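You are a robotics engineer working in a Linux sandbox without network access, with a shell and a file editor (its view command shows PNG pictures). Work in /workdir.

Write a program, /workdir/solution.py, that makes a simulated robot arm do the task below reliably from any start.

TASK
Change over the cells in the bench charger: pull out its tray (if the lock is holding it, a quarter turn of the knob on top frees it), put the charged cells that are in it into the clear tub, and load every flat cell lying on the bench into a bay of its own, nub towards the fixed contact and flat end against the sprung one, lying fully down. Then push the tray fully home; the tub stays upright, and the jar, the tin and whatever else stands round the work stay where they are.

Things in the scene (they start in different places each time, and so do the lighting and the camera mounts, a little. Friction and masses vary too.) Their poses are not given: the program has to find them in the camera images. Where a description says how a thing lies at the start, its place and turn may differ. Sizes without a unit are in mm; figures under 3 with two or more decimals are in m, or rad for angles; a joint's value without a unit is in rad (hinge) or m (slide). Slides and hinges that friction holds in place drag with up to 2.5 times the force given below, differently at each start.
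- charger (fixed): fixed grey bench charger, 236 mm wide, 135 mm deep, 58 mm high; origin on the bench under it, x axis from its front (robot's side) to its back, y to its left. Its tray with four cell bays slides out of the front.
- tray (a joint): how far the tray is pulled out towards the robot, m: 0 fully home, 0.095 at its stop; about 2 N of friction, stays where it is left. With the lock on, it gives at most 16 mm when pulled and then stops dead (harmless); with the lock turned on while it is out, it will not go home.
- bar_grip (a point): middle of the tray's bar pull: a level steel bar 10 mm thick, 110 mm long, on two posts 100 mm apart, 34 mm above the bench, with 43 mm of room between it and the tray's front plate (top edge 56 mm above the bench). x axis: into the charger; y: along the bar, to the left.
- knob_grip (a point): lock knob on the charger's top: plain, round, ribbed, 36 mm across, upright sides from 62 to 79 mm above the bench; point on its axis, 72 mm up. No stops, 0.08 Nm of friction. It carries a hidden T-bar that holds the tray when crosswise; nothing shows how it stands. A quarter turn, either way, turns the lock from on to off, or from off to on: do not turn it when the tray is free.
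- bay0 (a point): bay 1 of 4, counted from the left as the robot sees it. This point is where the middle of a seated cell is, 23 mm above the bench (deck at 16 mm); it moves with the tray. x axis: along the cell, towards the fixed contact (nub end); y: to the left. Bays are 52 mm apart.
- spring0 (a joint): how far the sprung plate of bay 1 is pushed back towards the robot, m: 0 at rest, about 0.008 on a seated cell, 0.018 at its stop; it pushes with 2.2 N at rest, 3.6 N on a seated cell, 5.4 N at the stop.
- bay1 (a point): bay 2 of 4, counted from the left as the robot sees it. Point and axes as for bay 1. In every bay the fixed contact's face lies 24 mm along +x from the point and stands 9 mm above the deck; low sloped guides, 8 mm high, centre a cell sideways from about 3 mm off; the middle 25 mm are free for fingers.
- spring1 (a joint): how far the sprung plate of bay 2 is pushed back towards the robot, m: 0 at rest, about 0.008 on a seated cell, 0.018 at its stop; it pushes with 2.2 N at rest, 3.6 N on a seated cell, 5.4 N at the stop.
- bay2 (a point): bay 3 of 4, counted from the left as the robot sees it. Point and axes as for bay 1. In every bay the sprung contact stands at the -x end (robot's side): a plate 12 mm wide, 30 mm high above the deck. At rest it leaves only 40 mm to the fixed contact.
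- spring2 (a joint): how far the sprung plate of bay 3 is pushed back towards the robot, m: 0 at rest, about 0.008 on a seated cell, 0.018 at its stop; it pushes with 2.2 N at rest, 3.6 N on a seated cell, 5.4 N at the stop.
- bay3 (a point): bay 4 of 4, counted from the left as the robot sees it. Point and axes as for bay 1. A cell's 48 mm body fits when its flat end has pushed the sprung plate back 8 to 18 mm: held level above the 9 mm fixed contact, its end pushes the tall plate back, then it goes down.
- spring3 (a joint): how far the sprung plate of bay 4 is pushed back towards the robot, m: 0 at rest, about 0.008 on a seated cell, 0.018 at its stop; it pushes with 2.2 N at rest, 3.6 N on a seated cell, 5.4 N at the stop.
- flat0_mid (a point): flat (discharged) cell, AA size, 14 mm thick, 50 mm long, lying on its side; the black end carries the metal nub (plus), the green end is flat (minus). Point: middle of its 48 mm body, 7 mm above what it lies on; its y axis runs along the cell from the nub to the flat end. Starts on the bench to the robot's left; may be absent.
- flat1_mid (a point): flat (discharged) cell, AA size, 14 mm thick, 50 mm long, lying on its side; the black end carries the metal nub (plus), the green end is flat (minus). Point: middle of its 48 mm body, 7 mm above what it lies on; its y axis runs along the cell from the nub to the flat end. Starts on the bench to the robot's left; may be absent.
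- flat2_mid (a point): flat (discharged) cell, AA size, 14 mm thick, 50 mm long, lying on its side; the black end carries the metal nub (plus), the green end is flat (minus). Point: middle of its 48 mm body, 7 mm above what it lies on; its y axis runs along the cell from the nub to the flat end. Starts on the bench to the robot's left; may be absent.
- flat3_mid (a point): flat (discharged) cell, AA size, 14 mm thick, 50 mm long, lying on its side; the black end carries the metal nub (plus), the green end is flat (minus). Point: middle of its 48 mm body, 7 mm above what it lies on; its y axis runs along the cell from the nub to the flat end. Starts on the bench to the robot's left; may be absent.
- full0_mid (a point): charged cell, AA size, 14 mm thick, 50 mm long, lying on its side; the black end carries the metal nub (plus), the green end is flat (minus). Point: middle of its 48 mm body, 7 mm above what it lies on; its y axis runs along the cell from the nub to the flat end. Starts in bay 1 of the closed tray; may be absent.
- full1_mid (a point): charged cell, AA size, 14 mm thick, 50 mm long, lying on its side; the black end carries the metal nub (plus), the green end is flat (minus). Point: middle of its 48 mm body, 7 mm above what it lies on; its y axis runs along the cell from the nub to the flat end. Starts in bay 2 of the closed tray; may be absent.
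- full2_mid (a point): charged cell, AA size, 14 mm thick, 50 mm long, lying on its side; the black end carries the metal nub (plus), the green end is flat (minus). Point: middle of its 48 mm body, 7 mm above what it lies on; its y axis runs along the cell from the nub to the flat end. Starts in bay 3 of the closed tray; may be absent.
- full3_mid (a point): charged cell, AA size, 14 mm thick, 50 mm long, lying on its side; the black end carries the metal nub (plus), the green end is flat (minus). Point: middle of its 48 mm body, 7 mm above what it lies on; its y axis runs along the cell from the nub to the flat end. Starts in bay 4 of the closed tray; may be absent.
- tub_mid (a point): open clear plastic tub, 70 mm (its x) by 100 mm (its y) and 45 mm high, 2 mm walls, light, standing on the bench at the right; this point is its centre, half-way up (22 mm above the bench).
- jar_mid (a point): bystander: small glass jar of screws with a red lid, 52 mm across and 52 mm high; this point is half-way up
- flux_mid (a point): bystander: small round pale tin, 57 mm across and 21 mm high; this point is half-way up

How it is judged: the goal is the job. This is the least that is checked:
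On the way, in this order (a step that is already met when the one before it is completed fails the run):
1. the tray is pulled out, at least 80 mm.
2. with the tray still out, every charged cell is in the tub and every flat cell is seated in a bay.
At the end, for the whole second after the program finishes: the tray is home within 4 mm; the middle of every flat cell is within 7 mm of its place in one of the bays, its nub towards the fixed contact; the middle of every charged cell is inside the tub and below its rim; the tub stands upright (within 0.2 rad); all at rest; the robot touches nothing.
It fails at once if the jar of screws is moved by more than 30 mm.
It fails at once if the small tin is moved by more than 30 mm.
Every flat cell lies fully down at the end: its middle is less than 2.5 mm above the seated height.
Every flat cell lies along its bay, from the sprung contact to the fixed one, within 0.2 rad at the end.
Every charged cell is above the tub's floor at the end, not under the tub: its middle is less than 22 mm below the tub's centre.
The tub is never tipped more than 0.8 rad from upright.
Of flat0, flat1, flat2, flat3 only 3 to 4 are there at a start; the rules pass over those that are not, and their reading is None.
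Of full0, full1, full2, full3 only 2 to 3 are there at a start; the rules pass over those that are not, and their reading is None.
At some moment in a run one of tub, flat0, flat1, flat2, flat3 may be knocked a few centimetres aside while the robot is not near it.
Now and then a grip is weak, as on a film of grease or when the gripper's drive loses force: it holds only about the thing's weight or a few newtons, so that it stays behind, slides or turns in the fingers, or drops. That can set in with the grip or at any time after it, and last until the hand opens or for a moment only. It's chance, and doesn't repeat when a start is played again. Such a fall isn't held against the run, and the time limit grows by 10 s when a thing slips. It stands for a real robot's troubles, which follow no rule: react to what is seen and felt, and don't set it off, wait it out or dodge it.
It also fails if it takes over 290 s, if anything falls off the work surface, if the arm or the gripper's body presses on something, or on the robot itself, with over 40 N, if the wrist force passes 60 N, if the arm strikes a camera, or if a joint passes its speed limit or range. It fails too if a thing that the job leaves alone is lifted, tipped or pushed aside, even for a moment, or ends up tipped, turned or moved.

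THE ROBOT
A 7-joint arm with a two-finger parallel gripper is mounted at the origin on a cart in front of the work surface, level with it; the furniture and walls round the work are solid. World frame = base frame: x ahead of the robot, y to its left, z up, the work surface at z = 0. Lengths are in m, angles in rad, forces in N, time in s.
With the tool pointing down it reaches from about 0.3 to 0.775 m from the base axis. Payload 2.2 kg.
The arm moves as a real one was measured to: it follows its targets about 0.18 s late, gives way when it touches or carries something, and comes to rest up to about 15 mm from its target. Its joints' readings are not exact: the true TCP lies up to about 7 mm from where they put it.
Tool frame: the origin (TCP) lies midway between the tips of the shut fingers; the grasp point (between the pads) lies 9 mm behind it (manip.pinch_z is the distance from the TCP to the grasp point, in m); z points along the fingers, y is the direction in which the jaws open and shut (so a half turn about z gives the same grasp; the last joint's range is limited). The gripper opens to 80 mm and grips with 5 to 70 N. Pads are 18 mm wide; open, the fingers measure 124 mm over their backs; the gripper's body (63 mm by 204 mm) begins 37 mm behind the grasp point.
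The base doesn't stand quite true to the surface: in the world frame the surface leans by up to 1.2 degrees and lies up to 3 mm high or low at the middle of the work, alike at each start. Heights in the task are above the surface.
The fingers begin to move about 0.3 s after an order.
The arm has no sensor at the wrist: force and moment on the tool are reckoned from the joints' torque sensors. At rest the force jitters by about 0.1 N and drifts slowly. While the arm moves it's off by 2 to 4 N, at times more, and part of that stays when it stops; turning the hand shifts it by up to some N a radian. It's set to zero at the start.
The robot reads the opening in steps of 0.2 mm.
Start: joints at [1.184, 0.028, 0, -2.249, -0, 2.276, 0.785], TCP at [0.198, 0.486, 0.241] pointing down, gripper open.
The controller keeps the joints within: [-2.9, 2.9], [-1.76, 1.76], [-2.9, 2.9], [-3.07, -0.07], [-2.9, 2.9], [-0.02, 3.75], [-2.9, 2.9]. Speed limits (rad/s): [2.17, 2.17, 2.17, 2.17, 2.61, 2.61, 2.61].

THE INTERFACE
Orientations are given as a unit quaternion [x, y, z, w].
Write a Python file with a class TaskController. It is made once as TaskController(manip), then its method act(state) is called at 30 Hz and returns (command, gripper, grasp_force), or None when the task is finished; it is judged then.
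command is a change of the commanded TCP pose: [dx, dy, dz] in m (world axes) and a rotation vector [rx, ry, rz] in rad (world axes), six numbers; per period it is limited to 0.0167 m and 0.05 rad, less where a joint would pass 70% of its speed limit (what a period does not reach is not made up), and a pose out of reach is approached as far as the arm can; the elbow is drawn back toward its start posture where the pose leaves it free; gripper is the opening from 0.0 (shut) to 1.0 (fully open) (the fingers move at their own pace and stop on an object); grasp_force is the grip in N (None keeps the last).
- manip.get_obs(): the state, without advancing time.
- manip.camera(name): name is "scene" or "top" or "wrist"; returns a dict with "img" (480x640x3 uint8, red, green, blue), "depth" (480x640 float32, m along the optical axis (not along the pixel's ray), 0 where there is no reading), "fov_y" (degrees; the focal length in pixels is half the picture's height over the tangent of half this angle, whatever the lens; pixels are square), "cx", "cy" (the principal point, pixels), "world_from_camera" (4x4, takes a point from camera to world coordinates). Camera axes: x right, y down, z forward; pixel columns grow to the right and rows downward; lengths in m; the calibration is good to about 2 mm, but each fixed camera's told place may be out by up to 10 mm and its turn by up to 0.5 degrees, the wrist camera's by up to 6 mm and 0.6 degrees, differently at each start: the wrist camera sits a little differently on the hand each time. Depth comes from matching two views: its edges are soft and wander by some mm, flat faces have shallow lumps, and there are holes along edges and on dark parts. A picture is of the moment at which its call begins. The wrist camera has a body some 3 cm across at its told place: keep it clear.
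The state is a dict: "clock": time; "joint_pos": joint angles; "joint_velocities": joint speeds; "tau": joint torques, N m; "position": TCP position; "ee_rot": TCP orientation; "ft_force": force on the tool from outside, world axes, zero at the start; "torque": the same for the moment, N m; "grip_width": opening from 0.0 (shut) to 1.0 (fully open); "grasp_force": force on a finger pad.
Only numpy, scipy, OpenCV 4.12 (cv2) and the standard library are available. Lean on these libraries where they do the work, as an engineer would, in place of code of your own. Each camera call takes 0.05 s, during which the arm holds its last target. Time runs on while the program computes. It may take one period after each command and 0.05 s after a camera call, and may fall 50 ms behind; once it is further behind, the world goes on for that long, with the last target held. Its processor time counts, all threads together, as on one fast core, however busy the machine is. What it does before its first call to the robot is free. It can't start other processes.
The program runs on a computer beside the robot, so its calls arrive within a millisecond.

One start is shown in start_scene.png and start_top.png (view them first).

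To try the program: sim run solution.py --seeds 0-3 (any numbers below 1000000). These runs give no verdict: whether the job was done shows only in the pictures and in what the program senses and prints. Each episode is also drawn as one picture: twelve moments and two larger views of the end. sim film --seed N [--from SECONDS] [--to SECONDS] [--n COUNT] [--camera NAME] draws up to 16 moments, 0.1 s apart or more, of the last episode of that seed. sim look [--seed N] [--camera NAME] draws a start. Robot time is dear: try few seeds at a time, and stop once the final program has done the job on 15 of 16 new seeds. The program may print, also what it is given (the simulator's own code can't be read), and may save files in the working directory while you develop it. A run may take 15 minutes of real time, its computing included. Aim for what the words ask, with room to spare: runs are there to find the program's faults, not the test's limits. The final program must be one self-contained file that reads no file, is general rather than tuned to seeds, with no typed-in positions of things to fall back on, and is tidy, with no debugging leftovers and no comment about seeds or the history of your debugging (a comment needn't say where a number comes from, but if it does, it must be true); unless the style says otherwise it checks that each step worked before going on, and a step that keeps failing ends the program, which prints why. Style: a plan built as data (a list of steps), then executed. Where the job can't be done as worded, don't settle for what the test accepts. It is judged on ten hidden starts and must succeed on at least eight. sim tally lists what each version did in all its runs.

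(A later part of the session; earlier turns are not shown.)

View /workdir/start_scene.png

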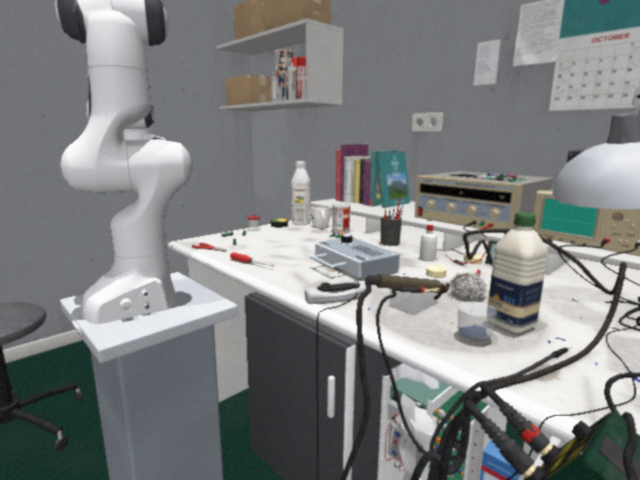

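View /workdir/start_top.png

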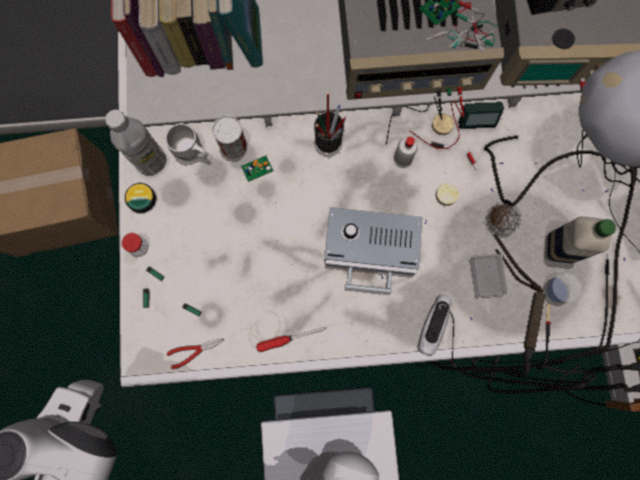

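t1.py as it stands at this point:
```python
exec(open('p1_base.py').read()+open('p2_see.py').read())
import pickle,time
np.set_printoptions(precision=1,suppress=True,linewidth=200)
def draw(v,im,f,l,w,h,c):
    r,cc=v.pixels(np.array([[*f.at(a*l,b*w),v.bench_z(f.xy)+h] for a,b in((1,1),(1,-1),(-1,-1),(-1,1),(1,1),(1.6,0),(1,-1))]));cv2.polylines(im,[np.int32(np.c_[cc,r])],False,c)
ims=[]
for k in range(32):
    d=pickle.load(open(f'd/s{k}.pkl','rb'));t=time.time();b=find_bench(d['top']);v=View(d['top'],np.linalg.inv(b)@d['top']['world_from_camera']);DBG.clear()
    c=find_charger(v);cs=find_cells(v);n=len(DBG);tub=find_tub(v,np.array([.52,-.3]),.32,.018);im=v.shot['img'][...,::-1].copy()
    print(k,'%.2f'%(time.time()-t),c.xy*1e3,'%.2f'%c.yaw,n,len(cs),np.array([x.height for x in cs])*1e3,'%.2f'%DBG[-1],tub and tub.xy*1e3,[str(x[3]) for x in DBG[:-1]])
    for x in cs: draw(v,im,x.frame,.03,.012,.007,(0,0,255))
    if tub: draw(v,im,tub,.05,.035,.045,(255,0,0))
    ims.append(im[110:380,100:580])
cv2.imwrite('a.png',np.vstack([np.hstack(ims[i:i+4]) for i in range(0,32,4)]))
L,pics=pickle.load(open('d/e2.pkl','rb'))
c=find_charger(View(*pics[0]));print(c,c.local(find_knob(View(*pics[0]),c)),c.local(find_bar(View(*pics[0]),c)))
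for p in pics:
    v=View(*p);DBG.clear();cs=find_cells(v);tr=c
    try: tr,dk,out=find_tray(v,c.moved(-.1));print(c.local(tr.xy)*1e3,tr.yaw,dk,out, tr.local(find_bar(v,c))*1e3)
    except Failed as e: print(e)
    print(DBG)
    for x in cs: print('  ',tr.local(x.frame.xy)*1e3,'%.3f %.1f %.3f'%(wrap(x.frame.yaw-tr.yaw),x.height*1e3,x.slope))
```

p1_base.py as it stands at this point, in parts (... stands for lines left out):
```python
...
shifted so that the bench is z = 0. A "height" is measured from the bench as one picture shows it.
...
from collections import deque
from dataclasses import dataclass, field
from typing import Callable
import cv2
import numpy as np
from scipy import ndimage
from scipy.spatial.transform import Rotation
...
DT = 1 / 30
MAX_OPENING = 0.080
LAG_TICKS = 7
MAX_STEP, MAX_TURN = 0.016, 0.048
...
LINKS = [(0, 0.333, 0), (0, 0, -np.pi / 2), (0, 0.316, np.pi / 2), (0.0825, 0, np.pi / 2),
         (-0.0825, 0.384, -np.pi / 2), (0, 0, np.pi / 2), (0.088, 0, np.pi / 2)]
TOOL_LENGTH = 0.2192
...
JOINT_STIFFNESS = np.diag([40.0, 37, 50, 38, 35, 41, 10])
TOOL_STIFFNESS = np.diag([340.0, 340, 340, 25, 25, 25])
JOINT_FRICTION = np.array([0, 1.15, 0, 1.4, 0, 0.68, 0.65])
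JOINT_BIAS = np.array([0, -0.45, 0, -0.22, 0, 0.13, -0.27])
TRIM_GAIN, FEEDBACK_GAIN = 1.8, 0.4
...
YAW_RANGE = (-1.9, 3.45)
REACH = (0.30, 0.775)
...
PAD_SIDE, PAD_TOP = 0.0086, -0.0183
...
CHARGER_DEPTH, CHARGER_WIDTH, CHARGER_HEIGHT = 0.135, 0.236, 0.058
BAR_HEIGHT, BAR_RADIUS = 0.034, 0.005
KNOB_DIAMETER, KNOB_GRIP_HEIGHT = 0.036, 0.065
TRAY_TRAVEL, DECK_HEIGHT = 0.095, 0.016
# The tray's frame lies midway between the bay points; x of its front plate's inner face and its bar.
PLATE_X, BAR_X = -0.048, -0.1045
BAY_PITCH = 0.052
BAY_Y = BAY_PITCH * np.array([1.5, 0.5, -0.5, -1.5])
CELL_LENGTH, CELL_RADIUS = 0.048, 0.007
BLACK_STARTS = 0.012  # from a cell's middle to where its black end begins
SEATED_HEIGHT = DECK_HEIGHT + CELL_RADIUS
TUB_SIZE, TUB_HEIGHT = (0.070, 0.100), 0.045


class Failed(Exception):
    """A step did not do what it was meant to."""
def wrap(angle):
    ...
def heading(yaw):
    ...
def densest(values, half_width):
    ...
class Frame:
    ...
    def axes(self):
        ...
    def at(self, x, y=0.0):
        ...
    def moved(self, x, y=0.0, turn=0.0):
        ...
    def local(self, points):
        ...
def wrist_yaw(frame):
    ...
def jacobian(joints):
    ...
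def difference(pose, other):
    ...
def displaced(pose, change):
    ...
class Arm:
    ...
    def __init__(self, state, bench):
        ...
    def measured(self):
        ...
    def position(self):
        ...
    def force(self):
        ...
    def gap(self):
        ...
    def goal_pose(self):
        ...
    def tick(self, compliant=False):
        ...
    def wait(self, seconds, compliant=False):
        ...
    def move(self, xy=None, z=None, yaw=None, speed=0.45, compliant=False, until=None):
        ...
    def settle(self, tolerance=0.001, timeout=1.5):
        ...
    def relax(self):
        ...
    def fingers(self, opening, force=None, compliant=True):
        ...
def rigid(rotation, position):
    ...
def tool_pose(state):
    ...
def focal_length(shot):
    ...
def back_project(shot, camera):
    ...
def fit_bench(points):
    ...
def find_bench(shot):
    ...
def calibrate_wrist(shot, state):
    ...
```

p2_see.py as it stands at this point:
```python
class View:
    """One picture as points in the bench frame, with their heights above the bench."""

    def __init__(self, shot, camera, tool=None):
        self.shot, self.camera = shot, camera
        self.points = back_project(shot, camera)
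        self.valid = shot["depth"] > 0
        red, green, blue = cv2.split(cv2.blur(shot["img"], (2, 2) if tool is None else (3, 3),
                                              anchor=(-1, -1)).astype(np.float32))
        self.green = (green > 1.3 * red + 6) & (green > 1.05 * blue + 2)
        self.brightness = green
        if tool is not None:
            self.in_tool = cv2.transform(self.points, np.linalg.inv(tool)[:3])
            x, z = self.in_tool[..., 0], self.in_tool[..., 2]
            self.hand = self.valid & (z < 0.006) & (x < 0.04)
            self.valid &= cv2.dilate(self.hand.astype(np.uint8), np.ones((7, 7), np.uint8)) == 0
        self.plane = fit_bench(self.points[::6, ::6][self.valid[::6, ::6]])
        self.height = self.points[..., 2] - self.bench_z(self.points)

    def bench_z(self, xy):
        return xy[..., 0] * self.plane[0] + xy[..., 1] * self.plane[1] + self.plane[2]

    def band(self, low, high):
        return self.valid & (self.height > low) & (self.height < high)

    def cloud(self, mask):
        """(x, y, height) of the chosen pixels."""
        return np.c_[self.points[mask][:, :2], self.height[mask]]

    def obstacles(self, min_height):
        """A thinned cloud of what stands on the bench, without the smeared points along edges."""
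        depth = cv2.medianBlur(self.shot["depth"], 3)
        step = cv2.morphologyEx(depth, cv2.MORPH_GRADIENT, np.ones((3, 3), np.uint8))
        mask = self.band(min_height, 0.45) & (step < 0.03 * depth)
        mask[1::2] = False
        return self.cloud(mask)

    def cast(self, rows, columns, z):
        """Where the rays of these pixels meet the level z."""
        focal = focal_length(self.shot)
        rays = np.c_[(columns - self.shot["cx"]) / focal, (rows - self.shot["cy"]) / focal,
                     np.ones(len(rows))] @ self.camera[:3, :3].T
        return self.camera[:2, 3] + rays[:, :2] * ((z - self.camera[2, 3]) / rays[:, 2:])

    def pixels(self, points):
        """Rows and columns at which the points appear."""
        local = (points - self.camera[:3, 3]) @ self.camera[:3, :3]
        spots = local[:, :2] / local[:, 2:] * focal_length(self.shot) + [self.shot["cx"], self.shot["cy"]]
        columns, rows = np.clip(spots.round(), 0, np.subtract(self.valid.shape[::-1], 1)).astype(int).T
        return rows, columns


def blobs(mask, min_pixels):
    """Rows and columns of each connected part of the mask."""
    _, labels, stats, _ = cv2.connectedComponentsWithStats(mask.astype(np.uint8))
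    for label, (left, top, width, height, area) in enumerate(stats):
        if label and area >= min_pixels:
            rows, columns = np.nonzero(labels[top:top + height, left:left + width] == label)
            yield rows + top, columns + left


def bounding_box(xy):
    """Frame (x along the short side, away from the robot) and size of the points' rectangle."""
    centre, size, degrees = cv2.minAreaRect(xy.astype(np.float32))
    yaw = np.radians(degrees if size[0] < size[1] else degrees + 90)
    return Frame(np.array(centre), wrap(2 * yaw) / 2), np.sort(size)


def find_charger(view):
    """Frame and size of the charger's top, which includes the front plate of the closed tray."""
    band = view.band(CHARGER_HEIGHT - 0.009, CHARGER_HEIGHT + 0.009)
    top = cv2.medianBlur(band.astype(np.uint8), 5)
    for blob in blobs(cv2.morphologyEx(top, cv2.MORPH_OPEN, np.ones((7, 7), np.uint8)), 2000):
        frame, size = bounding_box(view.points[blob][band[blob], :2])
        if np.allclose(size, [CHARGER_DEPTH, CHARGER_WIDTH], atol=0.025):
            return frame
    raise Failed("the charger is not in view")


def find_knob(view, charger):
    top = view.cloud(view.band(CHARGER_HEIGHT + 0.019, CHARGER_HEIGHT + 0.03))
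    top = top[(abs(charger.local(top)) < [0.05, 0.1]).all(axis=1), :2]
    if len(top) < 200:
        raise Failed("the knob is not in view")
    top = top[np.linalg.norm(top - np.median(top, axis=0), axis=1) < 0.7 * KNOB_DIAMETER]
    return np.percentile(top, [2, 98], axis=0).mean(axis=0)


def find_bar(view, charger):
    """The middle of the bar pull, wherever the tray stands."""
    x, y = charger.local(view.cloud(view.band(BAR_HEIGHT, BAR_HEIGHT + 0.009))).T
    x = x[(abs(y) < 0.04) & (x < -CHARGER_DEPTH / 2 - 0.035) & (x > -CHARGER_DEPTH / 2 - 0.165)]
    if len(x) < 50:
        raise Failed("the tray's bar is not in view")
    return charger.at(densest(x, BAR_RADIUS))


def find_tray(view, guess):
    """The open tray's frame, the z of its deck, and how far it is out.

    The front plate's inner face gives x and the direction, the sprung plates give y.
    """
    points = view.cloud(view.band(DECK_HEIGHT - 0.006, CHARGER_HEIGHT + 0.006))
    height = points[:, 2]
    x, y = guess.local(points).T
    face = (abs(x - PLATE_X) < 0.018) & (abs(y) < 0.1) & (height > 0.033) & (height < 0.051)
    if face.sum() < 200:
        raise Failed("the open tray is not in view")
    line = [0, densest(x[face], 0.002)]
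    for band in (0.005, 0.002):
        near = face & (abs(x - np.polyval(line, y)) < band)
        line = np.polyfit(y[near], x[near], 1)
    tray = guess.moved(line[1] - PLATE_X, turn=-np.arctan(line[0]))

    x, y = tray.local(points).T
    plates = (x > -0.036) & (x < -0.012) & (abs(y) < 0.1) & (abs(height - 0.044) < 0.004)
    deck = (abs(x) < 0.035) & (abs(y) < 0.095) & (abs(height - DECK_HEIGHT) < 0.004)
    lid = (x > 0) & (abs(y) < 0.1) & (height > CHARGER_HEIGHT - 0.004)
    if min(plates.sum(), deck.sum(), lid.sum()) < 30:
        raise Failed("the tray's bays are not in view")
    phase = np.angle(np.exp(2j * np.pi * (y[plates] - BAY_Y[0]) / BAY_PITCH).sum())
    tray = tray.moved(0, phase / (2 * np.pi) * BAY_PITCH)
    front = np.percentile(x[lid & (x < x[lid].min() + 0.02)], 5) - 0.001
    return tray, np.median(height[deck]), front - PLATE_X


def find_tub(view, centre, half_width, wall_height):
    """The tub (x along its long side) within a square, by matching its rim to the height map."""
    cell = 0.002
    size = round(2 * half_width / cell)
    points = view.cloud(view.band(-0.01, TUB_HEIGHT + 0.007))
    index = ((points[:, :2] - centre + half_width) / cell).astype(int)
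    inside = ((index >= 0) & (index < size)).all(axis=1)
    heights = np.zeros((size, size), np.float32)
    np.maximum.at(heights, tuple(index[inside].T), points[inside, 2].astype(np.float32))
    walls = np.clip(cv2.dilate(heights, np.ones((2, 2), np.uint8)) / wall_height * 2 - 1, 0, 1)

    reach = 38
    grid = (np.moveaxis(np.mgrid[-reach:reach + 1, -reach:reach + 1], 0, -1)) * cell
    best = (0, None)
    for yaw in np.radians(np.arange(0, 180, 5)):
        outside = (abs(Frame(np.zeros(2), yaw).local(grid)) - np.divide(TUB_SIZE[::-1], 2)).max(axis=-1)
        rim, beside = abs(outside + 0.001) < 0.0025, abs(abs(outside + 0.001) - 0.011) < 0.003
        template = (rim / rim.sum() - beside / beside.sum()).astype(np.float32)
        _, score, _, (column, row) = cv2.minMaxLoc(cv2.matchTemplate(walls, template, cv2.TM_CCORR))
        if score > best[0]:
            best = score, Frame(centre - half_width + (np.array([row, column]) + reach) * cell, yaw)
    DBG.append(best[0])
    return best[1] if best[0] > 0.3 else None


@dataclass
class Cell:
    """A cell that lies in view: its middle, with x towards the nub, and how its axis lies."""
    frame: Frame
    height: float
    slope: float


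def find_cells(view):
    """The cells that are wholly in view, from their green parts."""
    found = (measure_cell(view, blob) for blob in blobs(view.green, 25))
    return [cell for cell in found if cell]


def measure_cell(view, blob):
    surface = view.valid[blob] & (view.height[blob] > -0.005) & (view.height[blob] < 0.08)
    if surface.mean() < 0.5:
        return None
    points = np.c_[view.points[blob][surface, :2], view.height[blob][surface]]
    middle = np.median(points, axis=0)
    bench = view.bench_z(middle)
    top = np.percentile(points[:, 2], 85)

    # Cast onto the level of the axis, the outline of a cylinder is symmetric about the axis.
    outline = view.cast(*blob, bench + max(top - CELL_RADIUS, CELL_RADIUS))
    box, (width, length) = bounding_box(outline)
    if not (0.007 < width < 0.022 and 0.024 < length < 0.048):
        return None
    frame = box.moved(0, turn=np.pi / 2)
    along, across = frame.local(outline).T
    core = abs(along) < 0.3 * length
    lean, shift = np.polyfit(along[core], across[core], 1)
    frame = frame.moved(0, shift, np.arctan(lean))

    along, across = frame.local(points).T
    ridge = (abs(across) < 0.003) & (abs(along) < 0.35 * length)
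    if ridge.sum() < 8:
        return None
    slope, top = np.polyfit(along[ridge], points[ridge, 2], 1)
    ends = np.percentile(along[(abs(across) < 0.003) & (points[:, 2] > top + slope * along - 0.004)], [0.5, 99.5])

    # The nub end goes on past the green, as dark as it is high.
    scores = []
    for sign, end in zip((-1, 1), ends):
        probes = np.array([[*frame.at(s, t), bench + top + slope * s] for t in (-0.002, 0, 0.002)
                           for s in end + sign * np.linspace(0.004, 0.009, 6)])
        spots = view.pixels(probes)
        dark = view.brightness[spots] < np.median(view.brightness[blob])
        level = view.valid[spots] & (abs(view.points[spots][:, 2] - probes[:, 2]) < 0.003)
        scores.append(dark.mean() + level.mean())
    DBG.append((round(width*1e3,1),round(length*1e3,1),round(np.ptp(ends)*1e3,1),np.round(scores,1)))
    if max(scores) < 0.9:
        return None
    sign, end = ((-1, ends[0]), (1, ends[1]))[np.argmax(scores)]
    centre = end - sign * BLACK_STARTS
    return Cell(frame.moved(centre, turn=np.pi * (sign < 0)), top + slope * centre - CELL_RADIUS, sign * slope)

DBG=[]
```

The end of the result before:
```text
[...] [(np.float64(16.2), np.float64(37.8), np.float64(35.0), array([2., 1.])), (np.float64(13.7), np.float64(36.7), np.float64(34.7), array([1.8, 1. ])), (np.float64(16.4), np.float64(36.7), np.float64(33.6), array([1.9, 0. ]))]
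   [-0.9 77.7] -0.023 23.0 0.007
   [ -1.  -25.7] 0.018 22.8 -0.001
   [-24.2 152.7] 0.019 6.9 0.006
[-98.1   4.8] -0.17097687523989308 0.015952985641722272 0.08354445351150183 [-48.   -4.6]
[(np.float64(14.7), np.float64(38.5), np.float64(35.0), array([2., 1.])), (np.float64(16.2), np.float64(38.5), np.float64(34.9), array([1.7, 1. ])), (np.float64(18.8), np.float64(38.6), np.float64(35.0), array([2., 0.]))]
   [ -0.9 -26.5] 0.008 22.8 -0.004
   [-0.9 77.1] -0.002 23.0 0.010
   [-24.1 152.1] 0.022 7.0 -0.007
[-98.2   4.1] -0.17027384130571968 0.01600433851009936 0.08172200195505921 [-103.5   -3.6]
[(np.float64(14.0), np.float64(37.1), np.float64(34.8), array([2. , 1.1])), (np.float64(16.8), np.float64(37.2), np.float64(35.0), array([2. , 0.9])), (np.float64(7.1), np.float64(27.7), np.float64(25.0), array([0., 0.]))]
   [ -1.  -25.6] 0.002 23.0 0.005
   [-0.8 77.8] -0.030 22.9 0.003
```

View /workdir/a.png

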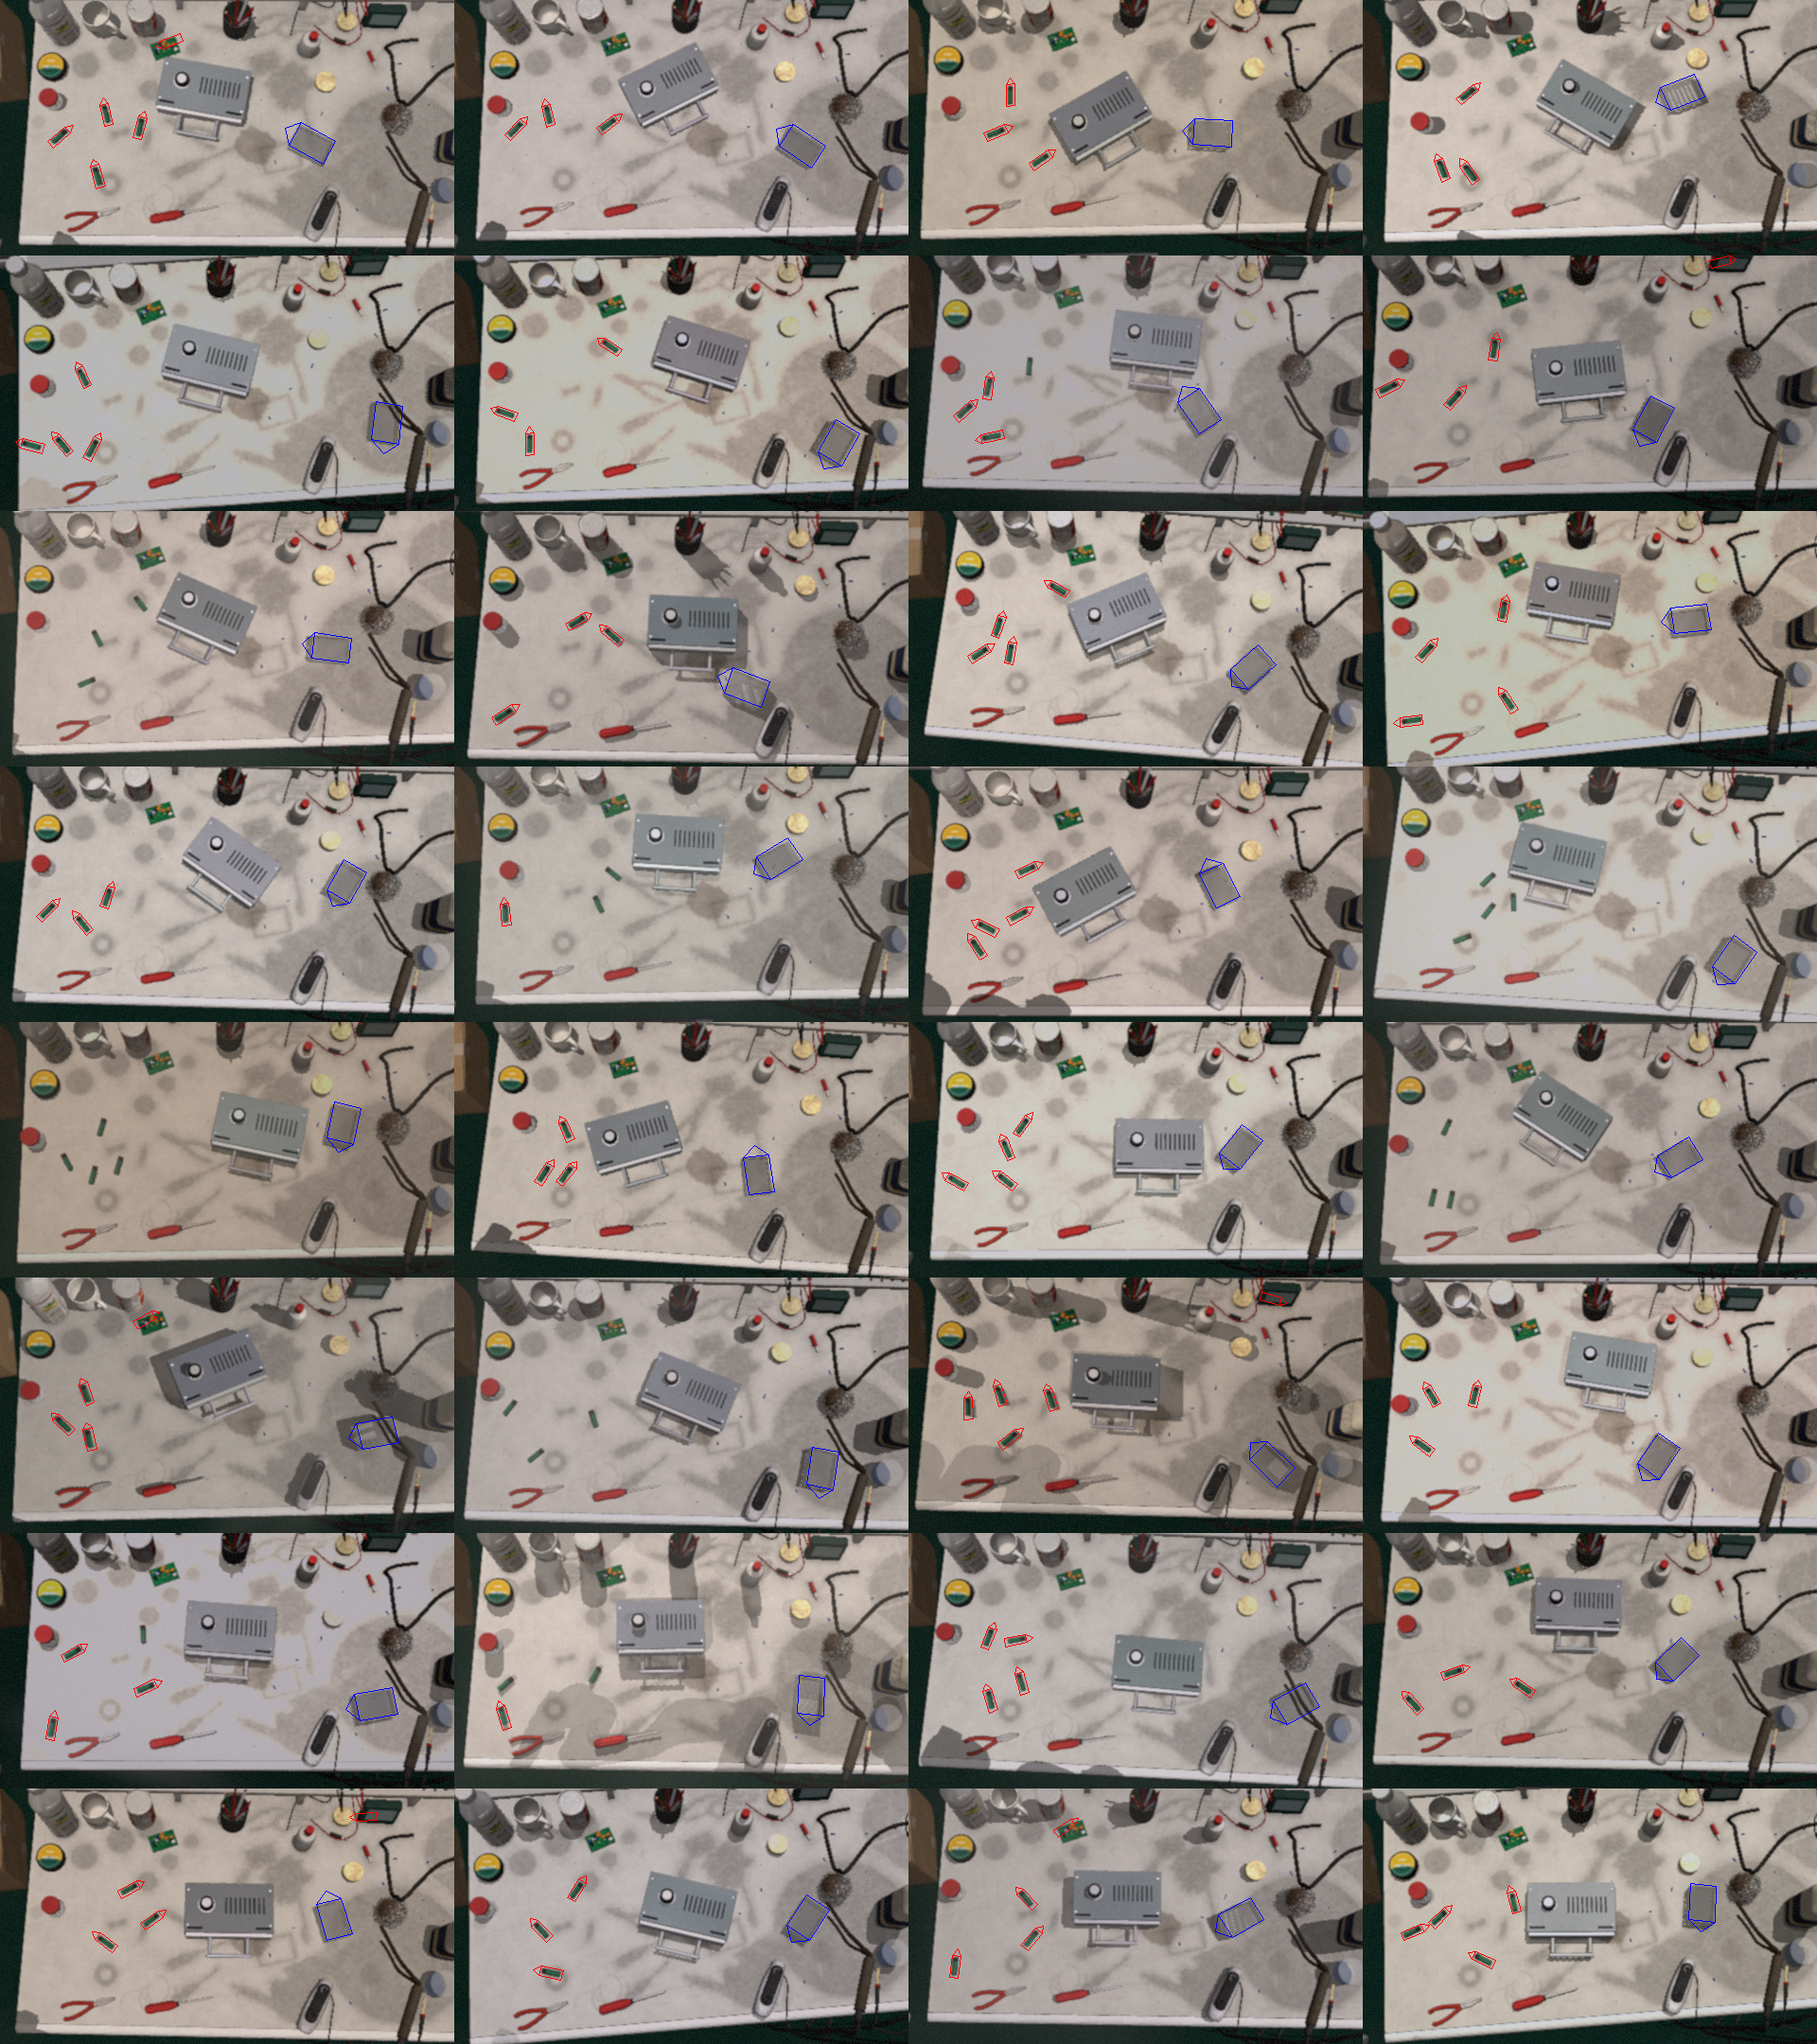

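```bash
cd /workdir; python3 - <<'E'
s=open('p1_base.py').read()
s=s.replace("BLACK_STARTS = 0.012","BLACK_STARTS = 0.011")
open('p1_base.py','w').write(s)
s=open('p2_see.py').read()
a=s.index("        red, green, blue =");b=s.index("        if tool is not None")
s=s[:a]+s[b:]
s=s.replace('''self.bench_z(self.points)

''','''self.bench_z(self.points)

        image = cv2.GaussianBlur(shot["img"], (3, 3), 0.8)
        bench = image[::6, ::6][self.band(-0.004, 0.004)[::6, ::6] & (image[::6, ::6].max(axis=-1) < 250)]
        white = np.median(bench, axis=0) + 1 if len(bench) > 100 else np.ones(3)
        red, green, blue = cv2.split(image * (white[1] / white).astype(np.float32))
        self.green = (green > 1.25 * red + 5) & (green > 1.05 * blue + 2)
        self.brightness = green

''',1)
s=s.replace('''def find_cells(view):
    """The cells that are wholly in view, from their green parts."""''','''def spot_cells(view):
    """Rough frames of the cells within reach in the overhead picture, where they are small."""
    frames = []
    low = view.height < CHARGER_HEIGHT + 0.02
    for blob in blobs(view.green, 15):
        surface = view.valid[blob] & low[blob] & (view.height[blob] > -0.008)
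        if surface.mean() < 0.6:
            continue
        z = np.median(view.points[blob][surface, 2])
        outline = view.cast(*blob, z)
        spread, axes = np.linalg.eigh(np.cov(outline.T))
        width, length = np.sqrt(12 * np.maximum(spread, 0))
        frame = Frame(outline.mean(axis=0), np.arctan2(axes[1, 1], axes[0, 1]))
        DBG.append((np.array([width,length,*frame.xy])*1e3).round())
        if not (width < 0.022 and 0.02 < length < 0.058 and np.linalg.norm(frame.xy) < REACH[1]):
            continue
        past_ends = [np.array([[*frame.at(sign * s), z] for s in np.linspace(0.016, 0.028, 5)])
                     for sign in (1, -1)]
        ahead, behind = (view.brightness[view.pixels(probes)].mean() for probes in past_ends)
        frames.append(frame.moved(0, turn=np.pi * (behind < ahead)).moved(0.005))
    return frames


def find_cells(view):
    """The cells that are wholly in a wrist picture, from their green parts."""''')
s=s.replace("blobs(view.green, 25)","blobs(view.green, 150)")
open('p2_see.py','w').write(s)
s=open('t1.py').read()
s=s.replace("cs=find_cells(v);n=","cs=spot_cells(v);n=").replace("np.array([x.height for x in cs])*1e3,","").replace("str(x[3]) for x in DBG[:-1]","str(x) for x in DBG[:-1]").replace("draw(v,im,x.frame","draw(v,im,x")
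open('t1.py','w').write(s)
E
python3 t1.py
```

View /workdir/a.png

```text
0 0.19 [672.8  21.6] -0.19 8 4 0.86 [ 530. -264.] ['[  6.  33. 898. -55.]', '[ 14.  26. 829. 111.]', '[ 40.  68. 797. 135.]', '[ 25.  51. 728. 439.]', '[ 11.  37. 612. 284.]', '[ 11.  35. 575. 194.]', '[ 11.  35. 550. 413.]', '[ 11.  37. 442. 301.]']
1 0.20 [666.6 -26.3] 0.46 7 3 0.88 [ 496. -376.] ['[  7.  34. 889. -58.]', '[ 14.  25. 824. 106.]', '[ 40.  68. 791. 129.]', '[ 25.  51. 719. 432.]', '[ 10.  36. 593. 307.]', '[ 11.  34. 565. 146.]', '[ 11.  33. 554. 400.]']
2 0.18 [564.1  36.6] 0.51 8 3 0.91 [ 514. -254.] ['[   9.   20.  889. -454.]', '[  7.  35. 882. -39.]', '[ 21.  32. 813. 123.]', '[ 41.  68. 783. 148.]', '[ 24.  52. 712. 450.]', '[ 10.  36. 629. 283.]', '[ 10.  34. 529. 325.]', '[ 11.  33. 453. 204.]']
3 0.17 [621.7 -43.9] -0.53 7 3 0.84 [ 644. -308.] ['[  10.   17.  894. -439.]', '[ 17.  25. 831. 115.]', '[ 40.  66. 797. 138.]', '[ 24.  52. 727. 441.]', '[ 11.  34. 664. 286.]', '[ 11.  36. 455. 349.]', '[ 11.  36. 443. 273.]']
4 0.16 [631.8 -22.7] -0.31 7 4 0.71 [ 430. -466.] ['[ 19.  33. 814. 110.]', '[ 40.  69. 784. 137.]', '[ 25.  51. 715. 441.]', '[ 10.  36. 617. 323.]', '[ 11.  36. 438. 382.]', '[ 11.  38. 446. 462.]', '[ 11.  33. 422. 308.]']
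5 0.18 [ 639.3 -115.3] -0.33 6 3 0.84 [ 382. -464.] ['[ 15.  25. 824. 110.]', '[ 40.  67. 791. 135.]', '[ 25.  52. 723. 438.]', '[ 10.  35. 677. 129.]', '[ 10.  37. 501. 421.]', '[ 11.  34. 413. 357.]']
6 0.18 [ 662.9 -116.3] -0.12 7 4 0.75 [ 476. -236.] ['[ 13.  25. 822. 112.]', '[ 39.  66. 790. 134.]', '[ 24.  49. 717. 437.]', '[  8.  34. 589. 228.]', '[  9.  34. 528. 338.]', '[  9.  32. 462. 400.]', '[  9.  34. 398. 314.]']
7 0.20 [575.8 -49.4] 0.11 7 3 0.92 [ 452. -240.] ['[  8.  36. 896. -50.]', '[ 15.  26. 825. 115.]', '[ 40.  68. 793. 138.]', '[ 25.  52. 720. 440.]', '[ 10.  36. 646. 179.]', '[ 11.  35. 544. 461.]', '[ 10.  34. 513. 285.]']
8 0.20 [625. -21.] -0.43 7 3 0.83 [ 520. -356.] ['[  6.  36. 897. -48.]', '[ 14.  23. 826. 116.]', '[ 39.  67. 792. 140.]', '[ 22.  50. 723. 446.]', '[  9.  33. 663. 160.]', '[  9.  32. 566. 280.]', '[  8.  30. 447. 316.]']
9 0.20 [606.3 -79. ] -0.04 7 3 0.94 [ 440. -222.] ['[   9.   25.  864. -430.]', '[ 14.  23. 810. 113.]', '[ 41.  66. 778. 136.]', '[ 24.  52. 706. 439.]', '[ 11.  34. 614. 237.]', '[ 10.  36. 576. 132.]', '[ 11.  34. 359. 417.]']
10 0.20 [636.9  19.9] 0.46 7 4 0.80 [ 518. -354.] ['[ 15.  25. 832. 115.]', '[ 40.  70. 800. 138.]', '[ 24.  52. 730. 441.]', '[ 12.  35. 701. 184.]', '[ 11.  35. 577. 342.]', '[ 10.  37. 506. 301.]', '[ 11.  33. 500. 387.]']
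11 0.19 [684.8 -34.1] -0.27 8 4 0.83 [ 584. -344.] ['[  6.  34. 889. -57.]', '[ 15.  25. 825. 108.]', '[ 40.  68. 792. 131.]', '[ 24.  53. 722. 436.]', '[ 10.  35. 666. 162.]', '[ 11.  34. 574. 384.]', '[ 10.  35. 412. 167.]', '[ 10.  39. 392. 422.]']
12 0.19 [650.2 -65.2] -0.62 6 3 0.83 [ 604. -382.] ['[ 15.  25. 825. 118.]', '[ 40.  67. 793. 142.]', '[ 24.  53. 722. 445.]', '[ 11.  35. 548. 272.]', '[ 11.  33. 507. 435.]', '[ 10.  36. 472. 329.]']
13 0.20 [683.8 -36.6] -0.07 6 3 0.86 [ 636. -304.] ['[ 13.  23. 832. 118.]', '[ 39.  66. 798. 140.]', '[ 22.  49. 728. 444.]', '[  9.  33. 609. 137.]', '[  8.  33. 526. 178.]', '[ 10.  35. 506. 431.]']
14 0.20 [580.   90.6] 0.50 8 4 0.80 [ 596. -266.] ['[  7.  36. 889. -38.]', '[ 14.  25. 819. 125.]', '[ 40.  67. 787. 149.]', '[ 24.  50. 715. 451.]', '[ 11.  34. 644. 256.]', '[ 10.  33. 517. 272.]', '[ 10.  36. 483. 348.]', '[ 10.  35. 428. 372.]']
15 0.19 [651.7  49. ] -0.18 7 4 0.88 [ 412. -422.] ['[ 13.  24. 823. 119.]', '[ 39.  66. 789. 141.]', '[ 23.  49. 718. 446.]', '[  8.  33. 588. 236.]', '[  7.  34. 529. 158.]', '[  8.  31. 501. 227.]', '[  8.  31. 424. 291.]']
16 0.20 [ 591.1 -132. ] -0.22 7 4 0.89 [ 598. -356.] ['[ 14.  24. 813. 118.]', '[ 40.  68. 781. 142.]', '[ 22.  49. 711. 445.]', '[  8.  32. 603. 291.]', '[  8.  35. 511. 379.]', '[  8.  33. 498. 244.]', '[  9.  32. 474. 311.]']
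17 0.19 [589.6  92.9] 0.35 7 3 0.89 [ 508. -248.] ['[  7.  37. 895. -43.]', '[ 14.  26. 827. 121.]', '[ 40.  67. 795. 144.]', '[ 23.  52. 723. 447.]', '[  9.  35. 603. 282.]', '[ 11.  33. 477. 335.]', '[ 11.  35. 479. 274.]']
18 0.19 [ 553.5 -118.6] -0.01 8 4 0.68 [ 550. -340.] ['[  7.  35. 885. -60.]', '[ 15.  24. 815. 104.]', '[ 40.  67. 784. 128.]', '[ 25.  51. 712. 430.]', '[ 11.  35. 616. 258.]', '[ 10.  36. 550. 295.]', '[ 10.  37. 464. 293.]', '[ 10.  37. 462. 426.]']
19 0.21 [663.2  25. ] -0.59 7 3 0.66 [ 548. -292.] ['[  7.  35. 901. -38.]', '[ 13.  25. 830. 127.]', '[ 39.  67. 798. 149.]', '[ 21.  50. 725. 453.]', '[  8.  32. 635. 349.]', '[  8.  32. 439. 377.]', '[  8.  32. 433. 327.]']
20 0.21 [649.7 -55. ] 0.36 6 3 0.52 [ 470. -476.] ['[ 14.  25. 819. 104.]', '[ 41.  68. 786. 127.]', '[ 24.  52. 715. 431.]', '[ 11.  36. 591. 301.]', '[ 12.  35. 509. 360.]', '[ 11.  36. 467. 290.]']
21 0.17 [619.3 -82.9] -0.38 7 3 0.77 [ 424. -434.] ['[ 13.  23. 832. 122.]', '[ 12.  30. 816. 167.]', '[ 24.  60. 794. 139.]', '[ 22.  49. 728. 448.]', '[  8.  33. 569. 412.]', '[  8.  33. 543. 175.]', '[  8.  30. 439. 332.]']
22 0.16 [614.9 -26. ] -0.04 10 4 0.76 [ 402. -448.] ['[  7.  39. 896. -62.]', '[  13.   22.  888. -462.]', '[  12.   19.  874. -439.]', '[ 14.  25. 827. 105.]', '[ 41.  68. 795. 129.]', '[ 24.  51. 726. 434.]', '[ 10.  37. 575. 289.]', '[ 11.  36. 567. 150.]', '[ 11.  35. 541. 376.]', '[ 11.  35. 457. 262.]']
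23 0.20 [ 686.5 -109.4] -0.15 6 3 0.88 [ 438. -238.] ['[ 14.  26. 820. 108.]', '[ 40.  68. 789. 132.]', '[ 24.  52. 718. 435.]', '[ 10.  37. 599. 263.]', '[ 10.  37. 597. 378.]', '[ 10.  37. 460. 392.]']
24 0.20 [619.1 -36.8] -0.09 10 4 0.51 [ 426. -418.] ['[  26.   44.  883. -433.]', '[   8.   29.  892. -468.]', '[   8.   16.  869. -415.]', '[ 21.  33. 815. 125.]', '[ 40.  69. 784. 151.]', '[ 25.  52. 711. 454.]', '[  8.  35. 614. 197.]', '[ 11.  35. 563. 394.]', '[ 11.  35. 469. 192.]', '[ 10.  33. 358. 436.]']
25 0.21 [633.7 -11.9] 0.06 7 3 0.78 [ 458. -418.] ['[ 13.  24. 815. 112.]', '[ 12.  30. 798. 158.]', '[ 23.  53. 777. 129.]', '[ 23.  51. 709. 438.]', '[  9.  30. 500. 163.]', '[  9.  32. 471. 404.]', '[  9.  32. 382. 399.]']
26 0.20 [ 541.2 -114.2] -0.05 7 4 0.58 [ 456. -482.] ['[ 14.  24. 812. 116.]', '[ 38.  66. 779. 140.]', '[ 24.  51. 710. 442.]', '[ 10.  34. 603. 351.]', '[ 10.  32. 602. 277.]', '[  9.  33. 483. 248.]', '[  9.  34. 431. 328.]']
27 0.19 [706.3 -42.4] 0.02 8 3 0.67 [ 562. -312.] ['[  7.  36. 895. -53.]', '[ 14.  26. 827. 111.]', '[ 40.  67. 794. 135.]', '[ 24.  52. 722. 436.]', '[ 11.  35. 515. 300.]', '[ 10.  36. 476.  98.]', '[ 11.  36. 425. 396.]', '[   7.   22.  243. -837.]']
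28 0.19 [590.3 -55.5] 0.04 6 3 0.84 [ 574. -336.] ['[ 14.  26. 820. 117.]', '[ 40.  67. 787. 141.]', '[ 24.  51. 712. 442.]', '[ 10.  34. 648. 224.]', '[ 10.  35. 562. 159.]', '[ 10.  35. 497. 271.]']
29 0.19 [572.4 -81. ] -0.31 7 3 0.75 [ 522. -396.] ['[  7.  37. 890. -36.]', '[ 19.  31. 820. 125.]', '[ 40.  69. 789. 151.]', '[ 24.  52. 715. 454.]', '[ 11.  35. 651. 219.]', '[ 10.  37. 546. 312.]', '[ 11.  37. 432. 290.]']
30 0.19 [588.  -4.] -0.01 7 3 0.74 [ 542. -338.] ['[ 13.  24. 815. 109.]', '[ 12.  29. 799. 155.]', '[ 24.  61. 778. 128.]', '[ 22.  50. 709. 435.]', '[  9.  33. 587. 244.]', '[  9.  34. 476. 229.]', '[ 10.  33. 394. 428.]']
31 0.19 [578.7 -12.2] -0.08 7 4 0.85 [ 570. -366.] ['[ 20.  31. 831. 113.]', '[ 40.  68. 801. 139.]', '[ 25.  52. 730. 441.]', '[ 10.  37. 617. 142.]', '[ 11.  36. 592. 352.]', '[ 11.  35. 560. 428.]', '[ 11.  35. 468. 230.]']
Frame(xy=array([0.7, 0. ]), yaw=np.float64(-0.17505730161806987)) [0.  0.1] [-0.1 -0. ]
the open tray is not in view
[(np.float64(18.4), np.float64(35.5), np.float64(34.0), array([0. , 1.4])), (np.float64(14.4), np.float64(36.0), np.float64(33.1), array([2., 0.]))]
   [-99.9 249.8] 0.474 6.7 0.004
   [-119.4  151.8] 0.006 6.7 -0.019
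[-97.5   2.6] -0.17242160338720433 0.015952595630836577 0.08364907746680095 [-103.2   -2.3]
[(np.float64(14.0), np.float64(37.4), np.float64(35.1), array([1.8, 1. ])), (np.float64(16.6), np.float64(37.8), np.float64(35.5), array([2. , 0.9])), (np.float64(16.7), np.float64(37.4), np.float64(34.6), array([1.9, 0. ]))]
   [  0.1 -25.7] 0.018 22.8 -0.000
   [ 0.4 77.8] -0.023 23.0 0.008
   [-23.2 152.8] 0.039 7.0 0.005
[-98.1   4.8] -0.17097687523989308 0.015952985641722272 0.08354445351150183 [-48.   -4.6]
[(np.float64(15.0), np.float64(38.6), np.float64(35.1), array([2., 1.])), (np.float64(16.4), np.float64(38.6), np.float64(35.1), array([1.8, 1. ])), (np.float64(18.9), np.float64(38.7), np.float64(35.2), array([2., 0.]))]
   [  0.2 -26.5] 0.005 22.8 -0.004
   [ 0.3 77.2] -0.001 23.0 0.010
   [-23.1 152.1] 0.018 7.0 -0.006
[-98.2   4.1] -0.17027384130571968 0.01600433851009936 0.08172200195505921 [-103.5   -3.6]
[(np.float64(14.0), np.float64(37.1), np.float64(35.2), array([2. , 1.1])), (np.float64(17.1), np.float64(37.3), np.float64(35.3), array([2. , 0.9])), (np.float64(7.7), np.float64(28.8), np.float64(25.9), array([0., 0.]))]
   [  0.4 -25.5] 0.021 23.0 0.010
   [ 0.4 77.9] -0.021 23.0 0.004
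```

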